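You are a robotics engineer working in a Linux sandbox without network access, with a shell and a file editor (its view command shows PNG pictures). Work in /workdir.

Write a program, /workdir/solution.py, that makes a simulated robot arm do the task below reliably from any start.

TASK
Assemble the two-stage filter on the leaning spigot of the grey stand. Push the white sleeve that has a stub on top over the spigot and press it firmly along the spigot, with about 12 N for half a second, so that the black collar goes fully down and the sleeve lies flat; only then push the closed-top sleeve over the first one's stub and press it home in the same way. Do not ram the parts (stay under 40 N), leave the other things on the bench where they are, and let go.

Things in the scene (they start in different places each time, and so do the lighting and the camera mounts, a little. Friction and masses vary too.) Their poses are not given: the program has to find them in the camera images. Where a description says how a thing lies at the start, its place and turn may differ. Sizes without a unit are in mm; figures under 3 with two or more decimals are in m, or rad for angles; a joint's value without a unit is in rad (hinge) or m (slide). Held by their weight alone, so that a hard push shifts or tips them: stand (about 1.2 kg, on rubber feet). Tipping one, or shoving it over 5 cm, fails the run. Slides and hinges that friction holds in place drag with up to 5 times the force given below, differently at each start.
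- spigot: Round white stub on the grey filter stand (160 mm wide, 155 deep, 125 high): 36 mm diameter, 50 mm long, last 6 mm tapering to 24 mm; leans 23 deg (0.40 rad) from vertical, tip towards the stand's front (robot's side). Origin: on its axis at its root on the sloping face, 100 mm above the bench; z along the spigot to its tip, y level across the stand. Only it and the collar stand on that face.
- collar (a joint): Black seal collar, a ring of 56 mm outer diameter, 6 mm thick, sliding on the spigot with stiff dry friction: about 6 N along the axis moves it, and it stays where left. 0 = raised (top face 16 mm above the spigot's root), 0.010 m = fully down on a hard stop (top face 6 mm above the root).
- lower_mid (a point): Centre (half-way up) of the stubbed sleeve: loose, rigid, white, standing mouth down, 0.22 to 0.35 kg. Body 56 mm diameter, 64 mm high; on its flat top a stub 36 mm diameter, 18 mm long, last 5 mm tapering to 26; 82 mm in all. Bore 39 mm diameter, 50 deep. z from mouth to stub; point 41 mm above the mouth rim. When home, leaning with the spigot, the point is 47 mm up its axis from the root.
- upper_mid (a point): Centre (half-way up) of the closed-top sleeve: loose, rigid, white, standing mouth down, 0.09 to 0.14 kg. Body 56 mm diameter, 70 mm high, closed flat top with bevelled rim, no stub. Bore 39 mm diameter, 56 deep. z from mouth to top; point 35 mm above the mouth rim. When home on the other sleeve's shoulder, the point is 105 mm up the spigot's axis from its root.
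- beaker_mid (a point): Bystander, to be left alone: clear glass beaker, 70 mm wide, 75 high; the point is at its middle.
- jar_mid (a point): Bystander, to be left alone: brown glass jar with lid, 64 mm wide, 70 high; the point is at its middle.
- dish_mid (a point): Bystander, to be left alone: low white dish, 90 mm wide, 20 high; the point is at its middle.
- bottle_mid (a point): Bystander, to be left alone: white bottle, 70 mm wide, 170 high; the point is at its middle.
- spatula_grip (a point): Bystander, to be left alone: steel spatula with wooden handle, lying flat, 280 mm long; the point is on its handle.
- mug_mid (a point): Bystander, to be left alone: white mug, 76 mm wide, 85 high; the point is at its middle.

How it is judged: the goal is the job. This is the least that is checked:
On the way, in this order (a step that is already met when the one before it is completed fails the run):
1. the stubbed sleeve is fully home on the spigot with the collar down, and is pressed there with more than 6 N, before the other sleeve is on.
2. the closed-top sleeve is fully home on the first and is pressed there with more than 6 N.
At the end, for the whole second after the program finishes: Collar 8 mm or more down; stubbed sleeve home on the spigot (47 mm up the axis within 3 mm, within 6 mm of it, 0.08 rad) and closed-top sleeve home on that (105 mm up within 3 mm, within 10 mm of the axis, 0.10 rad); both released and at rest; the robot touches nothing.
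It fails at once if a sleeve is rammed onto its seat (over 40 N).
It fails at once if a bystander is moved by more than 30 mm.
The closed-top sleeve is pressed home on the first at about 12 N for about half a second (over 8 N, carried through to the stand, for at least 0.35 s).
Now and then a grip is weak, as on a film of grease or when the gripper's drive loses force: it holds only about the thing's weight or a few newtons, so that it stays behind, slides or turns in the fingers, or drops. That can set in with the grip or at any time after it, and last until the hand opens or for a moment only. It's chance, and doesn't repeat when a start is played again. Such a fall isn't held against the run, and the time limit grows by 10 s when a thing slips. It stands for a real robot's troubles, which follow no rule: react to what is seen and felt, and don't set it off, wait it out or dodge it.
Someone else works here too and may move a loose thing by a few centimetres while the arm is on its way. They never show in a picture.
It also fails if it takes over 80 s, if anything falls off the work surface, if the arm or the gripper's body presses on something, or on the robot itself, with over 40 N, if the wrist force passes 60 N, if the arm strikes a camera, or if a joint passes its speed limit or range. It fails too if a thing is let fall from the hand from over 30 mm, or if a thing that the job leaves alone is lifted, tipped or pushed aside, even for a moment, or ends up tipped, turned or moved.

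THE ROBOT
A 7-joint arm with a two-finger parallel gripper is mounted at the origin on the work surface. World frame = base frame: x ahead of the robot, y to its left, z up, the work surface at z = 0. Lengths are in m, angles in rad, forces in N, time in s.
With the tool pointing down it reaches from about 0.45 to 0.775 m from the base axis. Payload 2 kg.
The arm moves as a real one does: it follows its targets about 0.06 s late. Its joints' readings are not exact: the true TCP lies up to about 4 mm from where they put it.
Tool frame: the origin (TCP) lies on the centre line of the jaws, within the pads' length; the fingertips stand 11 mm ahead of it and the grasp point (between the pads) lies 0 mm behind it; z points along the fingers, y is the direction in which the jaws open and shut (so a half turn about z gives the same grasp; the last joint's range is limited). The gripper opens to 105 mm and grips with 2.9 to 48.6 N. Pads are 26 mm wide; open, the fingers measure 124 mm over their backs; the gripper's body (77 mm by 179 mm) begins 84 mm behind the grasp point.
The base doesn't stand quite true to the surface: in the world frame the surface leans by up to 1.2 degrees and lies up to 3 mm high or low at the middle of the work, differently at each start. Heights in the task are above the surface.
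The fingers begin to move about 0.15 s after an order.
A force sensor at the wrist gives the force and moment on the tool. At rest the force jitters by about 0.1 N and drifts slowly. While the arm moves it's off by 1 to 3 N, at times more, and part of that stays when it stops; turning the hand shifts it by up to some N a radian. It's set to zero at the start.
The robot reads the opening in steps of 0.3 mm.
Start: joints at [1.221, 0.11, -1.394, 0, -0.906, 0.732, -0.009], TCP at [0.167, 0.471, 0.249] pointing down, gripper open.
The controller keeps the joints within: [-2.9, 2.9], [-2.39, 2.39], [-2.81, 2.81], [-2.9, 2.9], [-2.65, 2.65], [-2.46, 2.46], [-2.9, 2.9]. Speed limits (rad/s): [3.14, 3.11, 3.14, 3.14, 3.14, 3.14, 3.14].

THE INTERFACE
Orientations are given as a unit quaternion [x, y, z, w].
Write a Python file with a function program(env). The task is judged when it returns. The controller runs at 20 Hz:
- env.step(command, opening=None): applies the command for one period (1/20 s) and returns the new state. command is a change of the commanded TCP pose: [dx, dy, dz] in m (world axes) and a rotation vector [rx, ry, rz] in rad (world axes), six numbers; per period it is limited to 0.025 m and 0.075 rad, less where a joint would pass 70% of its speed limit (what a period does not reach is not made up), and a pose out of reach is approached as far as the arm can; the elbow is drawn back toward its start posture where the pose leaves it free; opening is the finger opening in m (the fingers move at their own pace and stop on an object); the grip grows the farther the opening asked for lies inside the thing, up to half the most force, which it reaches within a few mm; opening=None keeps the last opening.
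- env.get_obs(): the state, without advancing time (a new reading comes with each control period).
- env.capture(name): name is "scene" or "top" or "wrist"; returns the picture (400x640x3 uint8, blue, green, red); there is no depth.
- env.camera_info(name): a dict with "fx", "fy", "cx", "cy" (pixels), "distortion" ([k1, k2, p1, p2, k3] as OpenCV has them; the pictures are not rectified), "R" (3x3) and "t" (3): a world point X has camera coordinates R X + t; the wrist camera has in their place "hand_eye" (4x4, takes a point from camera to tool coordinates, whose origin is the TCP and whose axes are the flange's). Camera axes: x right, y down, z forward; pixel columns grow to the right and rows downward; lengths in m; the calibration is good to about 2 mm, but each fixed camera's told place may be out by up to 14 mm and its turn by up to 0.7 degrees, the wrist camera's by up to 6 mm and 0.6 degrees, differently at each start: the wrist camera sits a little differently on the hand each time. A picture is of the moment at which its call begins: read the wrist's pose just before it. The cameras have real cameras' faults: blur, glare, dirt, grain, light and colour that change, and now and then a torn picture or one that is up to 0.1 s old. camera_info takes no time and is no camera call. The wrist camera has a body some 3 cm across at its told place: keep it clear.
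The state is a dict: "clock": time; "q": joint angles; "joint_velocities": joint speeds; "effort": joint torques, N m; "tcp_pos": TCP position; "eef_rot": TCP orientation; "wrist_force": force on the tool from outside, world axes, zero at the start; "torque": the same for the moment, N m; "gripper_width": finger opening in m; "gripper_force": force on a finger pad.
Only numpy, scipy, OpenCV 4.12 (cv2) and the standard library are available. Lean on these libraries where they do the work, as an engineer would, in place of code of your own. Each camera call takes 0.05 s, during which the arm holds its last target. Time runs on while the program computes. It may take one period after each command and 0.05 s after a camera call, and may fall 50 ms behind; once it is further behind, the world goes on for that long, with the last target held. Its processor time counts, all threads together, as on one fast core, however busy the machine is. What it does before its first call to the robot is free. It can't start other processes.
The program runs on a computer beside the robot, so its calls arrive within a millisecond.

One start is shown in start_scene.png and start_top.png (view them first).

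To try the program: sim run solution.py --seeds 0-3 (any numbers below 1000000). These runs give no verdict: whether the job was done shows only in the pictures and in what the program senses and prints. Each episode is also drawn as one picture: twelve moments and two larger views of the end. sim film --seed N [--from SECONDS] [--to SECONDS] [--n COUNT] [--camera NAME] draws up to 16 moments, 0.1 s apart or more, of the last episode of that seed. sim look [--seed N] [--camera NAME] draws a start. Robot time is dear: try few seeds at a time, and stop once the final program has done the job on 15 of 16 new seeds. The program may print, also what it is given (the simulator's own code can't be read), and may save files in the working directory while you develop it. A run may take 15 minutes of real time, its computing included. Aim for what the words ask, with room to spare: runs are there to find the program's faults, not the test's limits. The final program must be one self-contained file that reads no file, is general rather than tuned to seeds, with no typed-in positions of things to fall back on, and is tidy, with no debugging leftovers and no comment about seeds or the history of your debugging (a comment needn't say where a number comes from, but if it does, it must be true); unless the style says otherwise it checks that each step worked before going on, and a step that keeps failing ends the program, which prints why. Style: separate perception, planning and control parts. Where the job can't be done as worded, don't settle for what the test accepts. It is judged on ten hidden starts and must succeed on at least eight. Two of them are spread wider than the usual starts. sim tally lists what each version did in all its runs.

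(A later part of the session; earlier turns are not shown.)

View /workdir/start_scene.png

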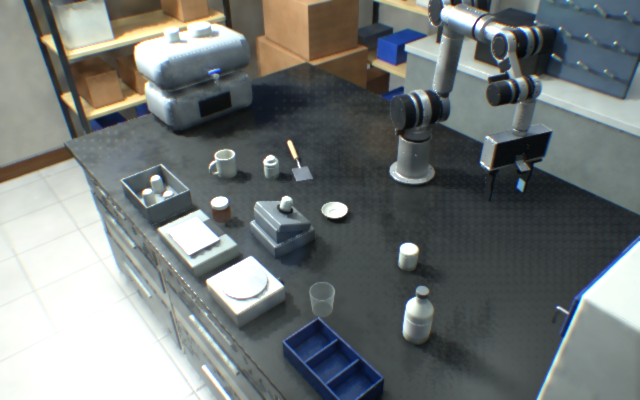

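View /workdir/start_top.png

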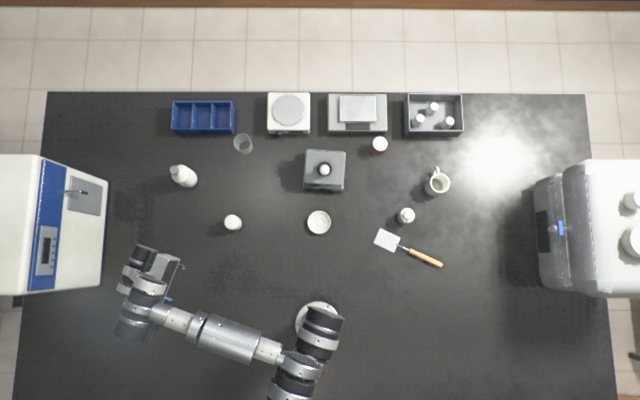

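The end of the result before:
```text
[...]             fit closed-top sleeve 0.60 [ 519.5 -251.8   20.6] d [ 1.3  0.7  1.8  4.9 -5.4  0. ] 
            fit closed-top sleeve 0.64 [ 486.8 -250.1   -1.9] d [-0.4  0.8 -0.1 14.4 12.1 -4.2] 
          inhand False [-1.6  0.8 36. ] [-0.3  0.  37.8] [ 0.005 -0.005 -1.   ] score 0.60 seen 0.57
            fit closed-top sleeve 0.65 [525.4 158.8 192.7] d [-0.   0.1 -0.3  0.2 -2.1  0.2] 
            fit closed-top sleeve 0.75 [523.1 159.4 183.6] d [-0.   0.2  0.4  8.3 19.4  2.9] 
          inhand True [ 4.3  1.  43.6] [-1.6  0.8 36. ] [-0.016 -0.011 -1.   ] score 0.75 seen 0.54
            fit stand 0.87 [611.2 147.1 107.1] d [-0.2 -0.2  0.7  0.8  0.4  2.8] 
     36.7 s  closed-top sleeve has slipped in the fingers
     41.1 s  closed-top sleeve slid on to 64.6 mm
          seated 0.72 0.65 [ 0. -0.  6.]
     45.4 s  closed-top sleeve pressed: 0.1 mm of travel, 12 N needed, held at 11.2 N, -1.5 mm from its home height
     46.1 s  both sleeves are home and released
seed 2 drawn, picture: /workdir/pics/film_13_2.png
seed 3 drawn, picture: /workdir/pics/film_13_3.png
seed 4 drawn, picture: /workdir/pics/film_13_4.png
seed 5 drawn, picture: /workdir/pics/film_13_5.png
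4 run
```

```bash
cd /workdir; python3 dev/tr.py data/r_24197497589.pkl 20.8 30.2 2 | cut -c1-100; python3 dev/tr.py data/r_24197499395.pkl 23.8 31.2 3 | cut -c1-100;  python3 dev/show.py data/r_24197497589.pkl 11 48
```

View /workdir/a.png

```text
20.84 cmd [ 0.00  0.00  0.00] pos [ 0.00  0.00  0.00] F [ 0.96 -1.26  2.61] M [-0.02  0.58  0.00] w 
20.94 cmd [ 0.00  0.00  1.40] pos [ 0.23  0.01  1.55] F [ 0.80 -0.93  2.59] M [-0.03  0.57 -0.00] w 
21.04 cmd [ 0.00  0.00  2.80] pos [ 0.35  0.01  3.01] F [ 1.28 -0.80  2.84] M [-0.01  0.57 -0.00] w 
21.14 cmd [ 0.00  0.00  4.20] pos [ 0.44 -0.01  4.47] F [ 0.84 -0.87  2.65] M [-0.03  0.58 -0.01] w 
21.24 cmd [ 0.00  0.00  5.90] pos [ 0.49 -0.03  5.91] F [ 1.19 -0.72  2.33] M [-0.03  0.58  0.00] w 
21.34 cmd [ 0.00  0.01  7.90] pos [ 0.43 -0.08  7.81] F [ 1.27 -0.99  2.87] M [-0.01  0.56 -0.01] w 
21.44 cmd [ 0.00  0.01  9.90] pos [ 0.60 -0.08  9.94] F [ 1.16 -0.82  2.52] M [-0.01  0.59 -0.01] w 
21.54 cmd [  0.00   0.01  11.90] pos [ 0.65 -0.13 11.99] F [ 1.55 -1.01  2.53] M [-0.02  0.59  0.01]
21.64 cmd [  0.01   0.01  13.90] pos [ 0.63 -0.16 13.97] F [ 1.08 -1.06  2.61] M [-0.01  0.58 -0.02]
21.74 cmd [  0.01   0.01  15.90] pos [ 0.64 -0.20 15.95] F [ 0.76 -1.13  2.64] M [-0.01  0.56 -0.00]
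21.84 cmd [  0.01   0.01  17.90] pos [ 0.66 -0.25 17.95] F [ 1.02 -1.12  2.49] M [-0.03  0.59  0.01]
21.94 cmd [  0.01   0.01  19.90] pos [ 0.67 -0.30 19.95] F [ 1.14 -0.79  2.37] M [-0.02  0.59  0.01]
22.04 cmd [  0.01   0.01  21.90] pos [ 0.67 -0.34 21.94] F [ 0.98 -0.90  2.99] M [-0.01  0.59 -0.01]
22.14 cmd [  0.01   0.02  23.90] pos [ 0.69 -0.38 23.94] F [ 1.24 -1.35  2.95] M [-0.02  0.59 -0.01]
22.24 cmd [  0.01   0.02  25.90] pos [ 0.02 -0.14 25.67] F [ 0.66 -1.02 -8.96] M [-0.28  0.61 -0.02]
22.34 cmd [  0.01   0.02  25.90] pos [-0.03 -0.13 26.33] F [ 1.02 -1.23 -8.92] M [-0.20  0.65 -0.03]
22.44 cmd [  0.01   0.02  25.90] pos [-0.52 -0.29 26.45] F [-0.46 -1.16 -0.41] M [-0.01  0.29 -0.01]
22.54 cmd [  0.01   0.02  25.90] pos [-0.65 -0.35 26.63] F [-0.21 -0.98 -0.26] M [-0.01  0.31 -0.00]
22.64 cmd [-0.02  0.03 24.10] pos [-0.63 -0.34 26.65] F [-0.20 -1.11 -0.03] M [-0.02  0.33 -0.01] w 
22.74 cmd [-0.20  0.07 15.01] pos [-0.70 -0.16 25.16] F [-1.57 -1.09  1.09] M [ 0.03  0.25 -0.01] w 
22.84 cmd [-0.52  0.14 -1.36] pos [  2.47   2.44  13.82] F [-0.19 -1.22  0.91] M [ 0.01  0.32 -0.00]
22.94 cmd [ -0.88   0.23 -19.53] pos [ 2.97  5.12 -4.42] F [-0.76 -1.18 -1.30] M [-0.04  0.32 -0.01]
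23.04 cmd [ -1.20   0.31 -35.90] pos [  1.36   5.91 -23.29] F [-0.99 -0.73  0.10] M [-0.00  0.31 -0.
23.14 cmd [ -1.37   0.35 -44.98] pos [ -0.56   5.04 -38.73] F [-0.50 -1.56 -1.27] M [-0.00  0.31 -0.
23.24 cmd [ -1.41   0.36 -46.78] pos [ -2.01   3.53 -45.45] F [-0.44 -0.85 -0.71] M [-0.00  0.30 -0.
23.34 cmd [ -1.41   0.36 -46.78] pos [ -1.33   2.73 -45.75] F [-0.52 -1.34  0.17] M [-0.01  0.33 -0.
23.44 cmd [ -1.41   0.36 -46.78] pos [ -1.10   2.27 -45.78] F [-0.47 -1.02  0.09] M [-0.01  0.32  0.
23.59 cmd [ -1.41   0.36 -46.26] pos [ -0.77   1.41 -45.80] F [-0.15 -1.12  0.17] M [-0.00  0.32  0.
23.69 cmd [ -1.41   0.36 -44.15] pos [ -0.65   1.20 -45.68] F [-0.34 -1.26 -0.40] M [-0.00  0.30 -0.
23.79 cmd [ -1.41   0.36 -42.04] pos [  0.54   1.18 -43.65] F [-0.21 -0.78  0.14] M [-0.03  0.32 -0.
23.89 cmd [ -1.41   0.36 -41.52] pos [  0.76   0.92 -41.61] F [-0.52 -0.57 -0.01] M [-0.02  0.30 -0.
23.99 cmd [ -1.41   0.36 -41.52] pos [ -0.24   0.49 -41.20] F [-0.11 -1.12 -0.22] M [-0.02  0.31 -0.
24.09 cmd [ -1.41   0.36 -41.52] pos [ -0.82   0.28 -41.24] F [-0.23 -1.03 -0.15] M [-0.01  0.31 -0.
24.19 cmd [ -1.41   0.36 -41.52] pos [ -1.21   0.14 -41.26] F [-0.23 -0.99 -0.13] M [ 0.00  0.32  0.
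24.29 cmd [ -1.41   0.36 -41.52] pos [ -1.45   0.05 -41.27] F [ 0.05 -0.98 -0.24] M [-0.01  0.30 -0.
24.39 cmd [ -1.41   0.36 -41.52] pos [ -1.60  -0.00 -41.29] F [-0.18 -0.88 -0.10] M [ 0.00  0.30  0.
24.49 cmd [ -1.41   0.36 -41.52] pos [ -1.71  -0.04 -41.29] F [-0.05 -0.96 -0.38] M [-0.01  0.30  0.
24.59 cmd [ -1.41   0.36 -41.52] pos [ -1.77  -0.06 -41.30] F [-0.19 -1.07 -0.30] M [-0.02  0.33 -0.
24.69 cmd [ -1.41   0.36 -41.52] pos [ -1.82  -0.08 -41.31] F [-0.13 -0.92 -0.20] M [-0.01  0.32 -0.
24.79 cmd [ -1.41   0.36 -41.52] pos [ -1.70  -0.07 -41.04] F [ 0.04 -1.03 -0.32] M [-0.01  0.32  0.
24.89 cmd [ -1.41   0.36 -41.52] pos [ -1.60  -0.07 -40.87] F [ 0.02 -1.02 -0.04] M [ 0.00  0.30 -0.
24.99 cmd [ -1.41   0.36 -41.52] pos [ -1.59  -0.07 -40.86] F [ 0.07 -0.92 -0.08] M [-0.01  0.30 -0.
25.09 cmd [ -1.40   0.36 -39.92] pos [ -1.55  -0.16 -40.22] F [-0.35 -0.99 -0.28] M [-0.01  0.29 -0.
25.19 cmd [ -1.40   0.36 -38.32] pos [ -0.95  -0.28 -38.19] F [-0.23 -0.96 -0.24] M [-0.00  0.32 -0.
25.29 cmd [ -1.40   0.36 -36.72] pos [ -0.65  -0.45 -36.39] F [-0.55 -0.85 -0.06] M [ 0.00  0.31 -0.
25.39 cmd [ -1.40   0.36 -35.12] pos [ -0.65  -0.66 -34.85] F [-0.29 -1.27 -0.23] M [ 0.02  0.31 -0.
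25.49 cmd [ -1.40   0.36 -33.52] pos [ -0.76  -0.21 -33.28] F [-0.22 -1.30 -0.11] M [-0.01  0.30 -0.
25.59 cmd [ -1.40   0.37 -31.92] pos [ -0.83   0.18 -31.68] F [-0.15 -1.09 -0.39] M [-0.01  0.30 -0.
25.69 cmd [ -1.40   0.37 -30.32] pos [ -0.86   0.38 -30.08] F [-0.35 -1.42 -0.37] M [-0.00  0.29 -0.
25.79 cmd [ -1.40   0.37 -29.22] pos [ -0.83   0.46 -28.50] F [-0.41 -1.04 -0.44] M [-0.01  0.32 -0.
25.89 cmd [ -1.40   0.37 -28.62] pos [ -0.70   0.52 -27.71] F [-0.19 -1.04 -0.30] M [-0.03  0.32 -0.
25.99 cmd [ -1.40   0.37 -28.02] pos [ -0.90   0.49 -27.30] F [-0.13 -0.94  0.07] M [-0.01  0.32 -0.
26.09 cmd [ -1.40   0.37 -27.42] pos [ -0.93   0.46 -26.76] F [ 0.08 -0.77  0.16] M [-0.02  0.32  0.
26.19 cmd [ -1.40   0.37 -26.82] pos [ -0.89   0.46 -26.14] F [-0.13 -1.02 -0.16] M [-0.02  0.31 -0.
26.29 cmd [ -1.40   0.37 -26.22] pos [ -0.87   0.45 -25.52] F [-0.22 -0.94 -0.06] M [-0.02  0.31 -0.
26.39 cmd [ -1.40   0.37 -25.62] pos [ -0.85   0.45 -24.90] F [-0.29 -1.15  0.08] M [-0.00  0.31  0.
26.49 cmd [ -1.40   0.37 -25.02] pos [ -0.85   0.44 -24.30] F [-0.26 -1.05 -0.19] M [-0.02  0.30 -0.
26.59 cmd [ -1.40   0.37 -24.42] pos [ -0.85   0.43 -23.70] F [-0.29 -1.06 -0.11] M [ 0.01  0.30 -0.
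26.69 cmd [ -1.40   0.37 -23.82] pos [ -0.85   0.42 -23.10] F [-0.33 -0.93 -0.07] M [-0.01  0.29  0.
26.79 cmd [ -1.40   0.37 -23.22] pos [ -0.93   0.43 -22.80] F [ 0.46 -0.76 -7.55] M [-0.17  0.47 -0.
26.89 cmd [ -1.40   0.37 -22.62] pos [ -1.01   0.46 -22.67] F [ 0.60 -0.62 -9.13] M [-0.18  0.55 -0.
26.99 cmd [ -1.40   0.37 -22.02] pos [ -1.06   0.45 -22.24] F [ 0.68 -0.68 -9.10] M [-0.21  0.63 -0.
27.09 cmd [ -1.40   0.37 -21.42] pos [ -1.10   0.45 -21.70] F [ 1.21 -0.44 -9.21] M [-0.20  0.67 -0.
27.19 cmd [ -1.40   0.37 -20.82] pos [ -1.13   0.45 -21.18] F [ 1.47 -0.52 -9.21] M [-0.21  0.67 -0.
27.29 cmd [ -1.40   0.37 -20.22] pos [ -1.15   0.45 -20.65] F [ 1.57 -0.30 -9.26] M [-0.22  0.72 -0.
27.39 cmd [ -1.40   0.37 -19.62] pos [ -1.19   0.46 -20.12] F [ 1.70 -0.11 -9.30] M [-0.24  0.77 -0.
27.49 cmd [ -1.40   0.37 -19.02] pos [ -1.11   0.46 -19.45] F [ 1.42 -0.31 -9.23] M [-0.25  0.68 -0.
27.59 cmd [ -1.40   0.37 -18.42] pos [ -1.10   0.47 -18.77] F [ 1.32 -0.39 -8.85] M [-0.27  0.68 -0.
27.69 cmd [ -1.40   0.38 -17.82] pos [ -1.10   0.46 -18.18] F [ 1.36 -0.42 -9.23] M [-0.29  0.67 -0.
27.79 cmd [ -1.40   0.38 -17.22] pos [ -1.10   0.46 -17.58] F [ 1.33 -0.32 -9.38] M [-0.27  0.65 -0.
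27.89 cmd [ -1.40   0.38 -16.62] pos [ -1.09   0.47 -16.98] F [ 1.32 -0.22 -9.13] M [-0.29  0.65 -0.
27.99 cmd [ -1.40   0.38 -16.02] pos [ -1.09   0.47 -16.38] F [ 1.28 -0.29 -9.33] M [-0.31  0.65 -0.
28.09 cmd [ -1.40   0.38 -15.42] pos [ -1.08   0.48 -15.77] F [ 1.31 -0.15 -9.30] M [-0.32  0.66 -0.
28.19 cmd [ -1.40   0.38 -15.12] pos [ -1.18   0.49 -15.51] F [  1.77   0.23 -16.29] M [-0.45  0.80 
28.29 cmd [ -1.40   0.38 -15.12] pos [ -1.19   0.49 -15.52] F [  1.72   0.25 -16.32] M [-0.44  0.82 
28.39 cmd [ -1.40   0.38 -15.31] pos [ -1.18   0.49 -15.51] F [  1.84   0.20 -16.35] M [-0.44  0.80 
28.49 cmd [ -1.40   0.38 -15.69] pos [ -1.18   0.49 -15.51] F [  1.84   0.24 -16.19] M [-0.44  0.79 
28.59 cmd [ -1.40   0.38 -16.06] pos [ -1.18   0.50 -15.51] F [  1.92   0.31 -16.32] M [-0.42  0.80 
28.69 cmd [ -1.40   0.38 -16.45] pos [ -1.19   0.50 -15.50] F [  1.89   0.25 -16.40] M [-0.45  0.80 
28.79 cmd [ -1.40   0.38 -16.83] pos [ -1.19   0.49 -15.51] F [  1.97   0.20 -16.24] M [-0.45  0.80 
28.89 cmd [ -1.40   0.38 -17.21] pos [ -1.18   0.49 -15.51] F [  1.80   0.32 -16.32] M [-0.43  0.78 
28.99 cmd [ -1.40   0.38 -17.58] pos [ -1.18   0.50 -15.51] F [  1.89   0.37 -16.30] M [-0.45  0.79 
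29.09 cmd [ -1.40   0.37 -17.97] pos [ -1.19   0.49 -15.51] F [  1.79   0.15 -16.34] M [-0.46  0.81 
29.19 cmd [ -1.40   0.37 -18.35] pos [ -1.18   0.49 -15.51] F [  1.85   0.33 -16.35] M [-0.46  0.80 
29.29 cmd [ -1.40   0.37 -18.74] pos [ -1.18   0.49 -15.51] F [  2.01   0.25 -16.13] M [-0.45  0.81 
29.39 cmd [ -1.40   0.37 -19.11] pos [ -1.18   0.49 -15.51] F [  1.94   0.23 -16.36] M [-0.46  0.80 
29.49 cmd [ -1.40   0.37 -19.40] pos [ -1.20   0.49 -15.59] F [  1.87   0.01 -10.48] M [-0.35  0.80 
29.59 cmd [ -1.40   0.37 -19.25] pos [ -1.21   0.49 -15.60] F [  1.80  -0.07 -10.34] M [-0.33  0.78 
29.69 cmd [ -1.40   0.37 -19.09] pos [ -1.20   0.49 -15.59] F [  1.78  -0.07 -10.45] M [-0.33  0.79 
29.79 cmd [ -1.40   0.37 -18.94] pos [ -1.21   0.49 -15.59] F [  1.91  -0.06 -10.21] M [-0.33  0.81 
29.89 cmd [ -1.40   0.37 -18.78] pos [ -1.21   0.49 -15.59] F [  1.85  -0.10 -10.38] M [-0.32  0.81 
29.99 cmd [ -1.40   0.37 -18.63] pos [ -1.20   0.48 -15.59] F [  1.81  -0.12 -10.46] M [-0.35  0.79 
30.09 cmd [ -1.40   0.37 -18.92] pos [ -1.20   0.50 -15.59] F [  1.78  -0.16 -10.45] M [-0.32  0.80 
30.19 cmd [ -1.40   0.37 -24.17] pos [ -1.55   0.43 -16.07] F [-0.58 -1.65  0.53] M [ 0.00  0.29 -0.
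23.83 cmd [ 0.00  0.00  0.00] pos [ 0.00  0.00  0.00] F [ 1.66  3.18  2.73] M [-0.11  0.58 -0.04] w 
23.98 cmd [ 0.02 -0.00  3.00] pos [ 0.00 -0.04  3.00] F [ 2.31  3.12  3.00] M [-0.11  0.59 -0.04] w 
24.13 cmd [ 0.04 -0.00  5.40] pos [ 0.03 -0.08  5.96] F [ 1.90  3.32  3.20] M [-0.10  0.57 -0.04] w 
24.28 cmd [ 0.04 -0.00  6.60] pos [ 0.11 -0.12  7.23] F [ 2.24  3.07  0.24] M [-0.11  0.68 -0.02] w 
24.43 cmd [ 0.05 -0.00  7.00] pos [-0.12 -0.07  7.48] F [ 2.49  2.72 -5.12] M [-0.09  0.87 -0.01] w 
24.58 cmd [ 0.05 -0.00  7.00] pos [-1.29  0.50  7.66] F [ 1.00  3.28  0.31] M [-0.11  0.35 -0.03] w 
24.73 cmd [ 0.01 -0.01  5.21] pos [-1.16  0.48  7.84] F [ 0.90  3.29  0.55] M [-0.10  0.34 -0.03] w 
24.88 cmd [ -0.27  -0.06 -11.39] pos [ 0.63 -1.54  2.75] F [ 0.88  2.90  1.79] M [-0.14  0.34 -0.02]
25.03 cmd [ -0.74  -0.14 -38.15] pos [  1.02  -5.92 -23.73] F [ 0.95  1.65  2.16] M [-0.09  0.34 -0.
25.18 cmd [ -1.12  -0.20 -60.06] pos [ -2.93  -2.90 -53.75] F [ 0.87  3.81 -0.03] M [-0.12  0.32 -0.
25.33 cmd [ -1.21  -0.22 -65.24] pos [ -3.22  -0.91 -65.62] F [ 0.80  3.20  0.21] M [-0.12  0.31 -0.
25.48 cmd [ -1.21  -0.22 -65.24] pos [ -2.35  -0.62 -65.60] F [ 1.01  3.09  0.71] M [-0.10  0.34 -0.
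25.68 cmd [ -1.21  -0.22 -65.24] pos [ -2.25  -0.38 -65.61] F [ 0.92  3.16  0.54] M [-0.10  0.33 -0.
25.83 cmd [ -1.21  -0.22 -65.24] pos [ -2.21  -0.26 -65.62] F [ 0.95  3.25  0.69] M [-0.11  0.33 -0.
25.98 cmd [ -1.21  -0.22 -65.24] pos [ -1.86  -0.24 -64.97] F [ 0.90  3.32  0.32] M [-0.13  0.34 -0.
26.13 cmd [ -1.21  -0.22 -65.24] pos [ -1.62  -0.26 -64.53] F [ 1.05  3.44  0.48] M [-0.13  0.33 -0.
26.28 cmd [ -1.21  -0.22 -65.24] pos [ -1.56  -0.26 -64.42] F [ 0.92  3.41  0.55] M [-0.11  0.31 -0.
26.43 cmd [ -1.21  -0.22 -65.24] pos [ -1.49  -0.28 -64.39] F [ 0.77  3.48  0.37] M [-0.12  0.31 -0.
26.58 cmd [ -1.20  -0.22 -63.64] pos [ -0.78  -0.50 -63.93] F [ 0.74  3.39  0.51] M [-0.11  0.32 -0.
26.73 cmd [ -1.18  -0.22 -61.24] pos [  0.37  -0.57 -61.81] F [ 0.94  3.21  0.38] M [-0.14  0.32 -0.
26.88 cmd [ -1.17  -0.22 -58.84] pos [ -0.89   0.40 -59.95] F [ 1.06  3.38 -0.04] M [-0.12  0.32 -0.
27.03 cmd [ -1.15  -0.22 -56.44] pos [ -1.07   1.17 -57.23] F [ 1.04  3.47  0.42] M [-0.11  0.33 -0.
27.18 cmd [ -1.14  -0.22 -54.04] pos [ -0.56   1.67 -54.34] F [ 1.08  3.66  0.37] M [-0.12  0.33 -0.
27.33 cmd [ -1.12  -0.22 -51.64] pos [ -0.63   1.40 -51.76] F [ 0.63  3.54  0.64] M [-0.12  0.33 -0.
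27.48 cmd [ -1.11  -0.22 -50.74] pos [ -0.71   0.42 -50.01] F [ 0.85  3.19  0.50] M [-0.11  0.33 -0.
27.63 cmd [ -1.11  -0.22 -49.84] pos [ -1.05   0.08 -49.27] F [ 1.02  3.22 -0.43] M [-0.12  0.35 -0.
27.78 cmd [ -1.10  -0.22 -48.94] pos [ -1.21   0.05 -49.11] F [ 1.98  3.38 -9.03] M [-0.11  0.69 -0.
27.93 cmd [ -1.10  -0.22 -48.04] pos [ -1.29   0.08 -48.54] F [ 2.40  3.32 -9.30] M [-0.08  0.77 -0.
28.08 cmd [ -1.09  -0.22 -47.14] pos [ -1.33   0.08 -47.78] F [ 3.01  3.11 -8.93] M [-0.07  0.83 -0.
28.23 cmd [ -1.08  -0.22 -46.24] pos [ -1.31   0.09 -46.92] F [ 2.87  3.15 -9.17] M [-0.07  0.83 -0.
28.38 cmd [ -1.08  -0.22 -45.34] pos [ -1.25   0.09 -45.89] F [ 2.58  3.02 -8.95] M [-0.05  0.78 -0.
28.53 cmd [ -1.07  -0.22 -44.44] pos [ -1.25   0.10 -45.01] F [ 2.65  3.04 -8.88] M [-0.04  0.78 -0.
28.68 cmd [ -1.07  -0.22 -43.54] pos [ -1.22   0.10 -44.10] F [ 2.55  2.64 -9.16] M [-0.03  0.78 -0.
28.83 cmd [ -1.06  -0.22 -42.64] pos [ -1.21   0.12 -43.20] F [ 2.54  2.88 -9.04] M [-0.02  0.77 -0.
28.98 cmd [ -1.05  -0.22 -41.74] pos [ -1.20   0.13 -42.30] F [ 2.79  2.84 -9.02] M [-0.01  0.80 -0.
29.13 cmd [ -1.05  -0.22 -40.84] pos [ -1.17   0.12 -41.39] F [ 2.66  3.07 -9.01] M [-0.01  0.77 -0.
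29.28 cmd [ -1.04  -0.22 -40.27] pos [ -1.27   0.17 -41.04] F [  3.39   2.75 -16.12] M [ 0.06  0.99 
29.43 cmd [ -1.05  -0.22 -40.48] pos [ -1.28   0.17 -41.05] F [  3.43   2.71 -16.00] M [ 0.07  1.00 
29.58 cmd [ -1.05  -0.22 -41.09] pos [ -1.27   0.17 -41.04] F [  3.40   2.60 -16.08] M [ 0.07  1.00 
29.73 cmd [ -1.05  -0.22 -41.70] pos [ -1.28   0.17 -41.05] F [  3.32   2.61 -15.92] M [ 0.07  1.00 
29.88 cmd [ -1.06  -0.22 -42.30] pos [ -1.28   0.17 -41.06] F [  3.30   2.69 -16.10] M [ 0.05  0.98 
30.03 cmd [ -1.06  -0.22 -42.91] pos [ -1.27   0.17 -41.05] F [  3.34   2.72 -16.05] M [ 0.05  1.01 
30.18 cmd [ -1.07  -0.22 -43.52] pos [ -1.28   0.16 -41.05] F [  3.34   2.76 -16.01] M [ 0.05  0.98 
30.33 cmd [ -1.07  -0.22 -44.13] pos [ -1.28   0.17 -41.05] F [  3.34   2.75 -16.05] M [ 0.05  1.00 
30.48 cmd [ -1.07  -0.22 -44.73] pos [ -1.28   0.17 -41.05] F [  3.32   2.74 -15.92] M [ 0.06  1.00 
30.63 cmd [ -1.08  -0.22 -45.11] pos [ -1.30   0.16 -41.13] F [ 3.22  2.88 -9.98] M [ 0.04  0.92 -0.
30.78 cmd [ -1.07  -0.22 -44.89] pos [ -1.29   0.16 -41.12] F [  3.31   2.92 -10.07] M [ 0.04  0.93 
30.93 cmd [ -1.07  -0.22 -44.67] pos [ -1.29   0.17 -41.12] F [ 3.24  2.95 -9.72] M [ 0.03  0.92 -0.
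31.08 cmd [ -1.07  -0.22 -44.44] pos [ -1.30   0.16 -41.13] F [ 3.40  2.85 -9.76] M [ 0.02  0.92 -0.
```

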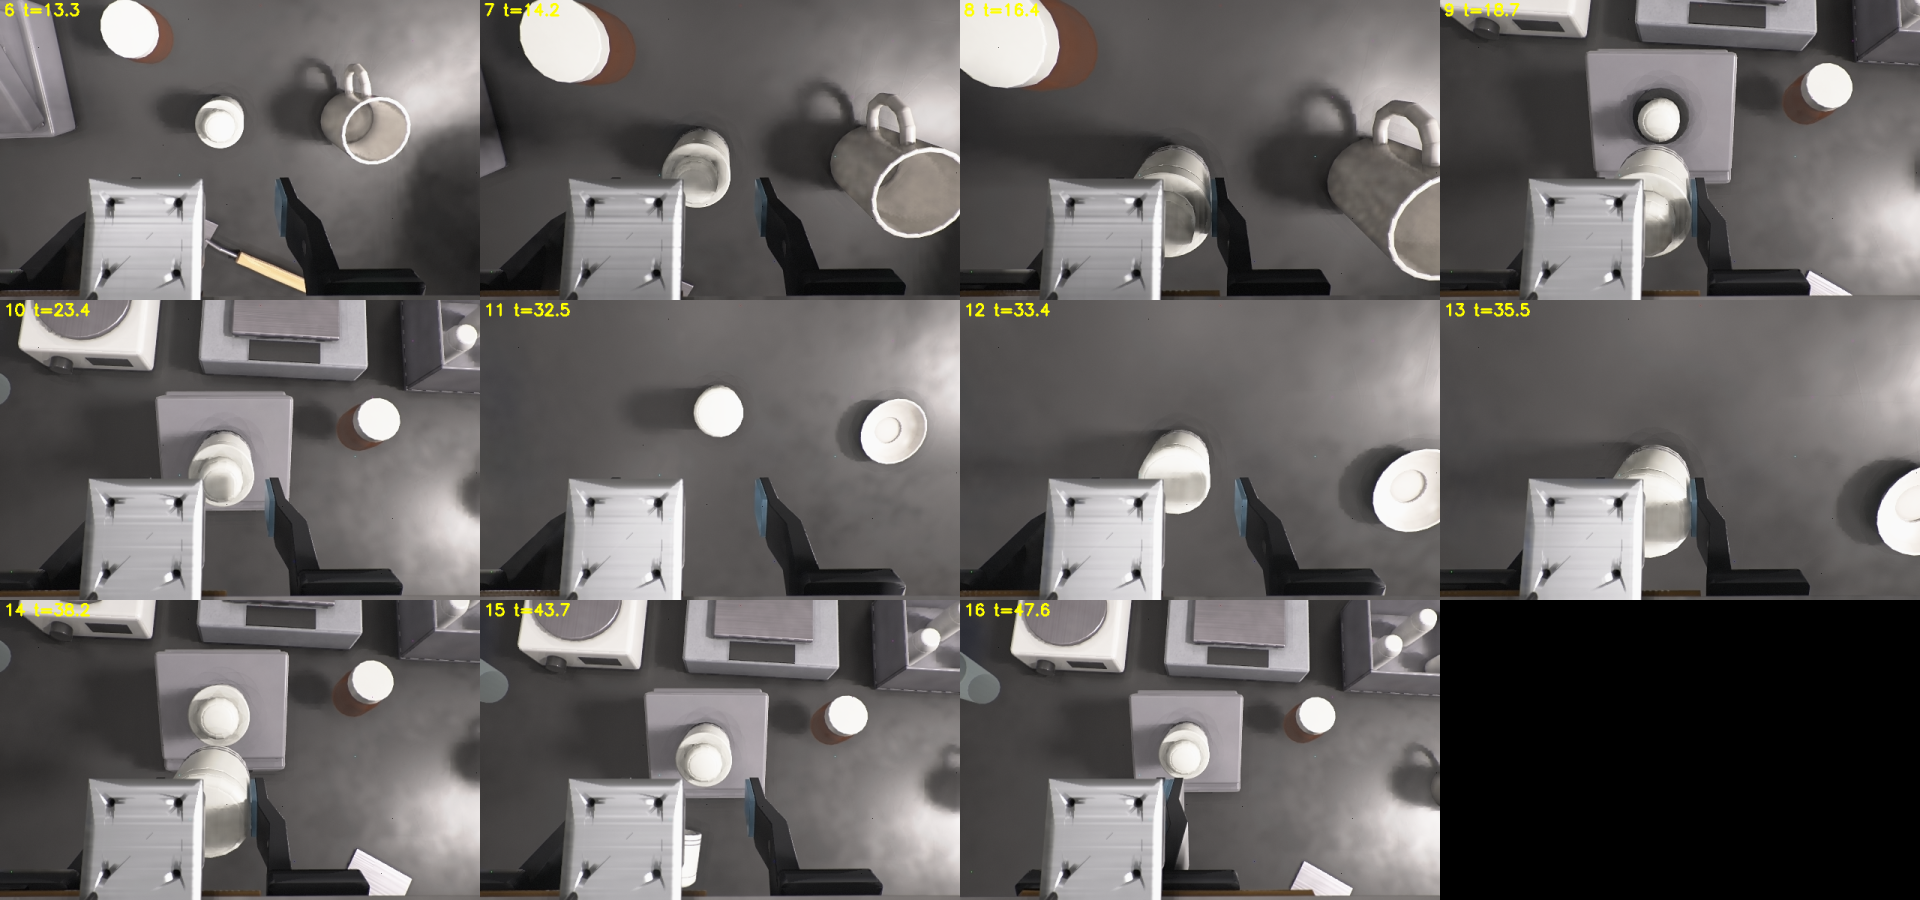

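```bash
cd /workdir; cat > dev/lib.py <<'E'
import sys,pickle,glob,time; sys.path.insert(0,'/workdir')
from solution import *
import solution as S
np.set_printoptions(precision=3,suppress=True,linewidth=170)
def tool(o): return pose(o['tcp_pos'],Rotation.from_quat(o['eef_rot']).as_matrix())
def mk(cam,s): return View(cam,s[3],tool(s[2]),s[2]['gripper_width'])
def load(f):
    D=pickle.load(open(f,'rb'));cam=Camera(D['info']['wrist']);sh=D['shots']
    V=[mk(cam,s) for s in sh[:6]];st=find_stand(BARE_STAND,V[4:5])
    st=fit(BARE_STAND,st.place,V[3:6],[.008]*3+[.012,.012,.1],(10,7,5,3,2,2),calibrate=True)
    return D,cam,sh,st.place
def draw(v,items,z=2,crop=None):
    im=cv2.cvtColor(np.clip(v.grey*np.where(v.free,1,.6),0,255).astype(np.uint8),cv2.COLOR_GRAY2BGR);im=cv2.resize(im,None,fx=z,fy=z,interpolation=cv2.INTER_CUBIC)
    for (sh,pl),c in zip(items,[(0,0,255),(0,255,0),(255,0,0),(0,255,255)]*5):
        _,px,n,pol=v.outline(sh,pl)
        for p in px: cv2.circle(im,tuple(np.rint((p+.5)*z-.5).astype(int)),1,c,-1)
    if crop: im=im[int(crop[1]*z):int(crop[3]*z),int(crop[0]*z):int(crop[2]*z)]
    return im
def tile(I,n,name='a.png'):
    I=list(I)
    while len(I)%n: I.append(I[0]*0)
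    cv2.imwrite(name,np.vstack([np.hstack(I[i:i+n]) for i in range(0,len(I),n)]))
E
cat > dev/t4.py <<'E'
from lib import *
out=[]
for f in sorted(glob.glob('data/r_241*')):
    D,cam,sh,st=load(f)
    H=[s for s in sh if 0.05<s[2]['gripper_width']<.06]
    for i,s in enumerate(H):
        shape=STUBBED if i<2 else CLOSED
        v=mk(cam,s);exp=pose([0,0,.0377],turn([0,np.pi,0]))
        h,sl=find_in_hand(shape,v,exp)
        out.append(draw(v,[(shape,v.tool@h)],2.4,(190,160,390,360)))
tile(out,4)
E
export OMP_NUM_THREADS=1 OPENBLAS_NUM_THREADS=1; python3 dev/t4.py
```

View /workdir/a.png

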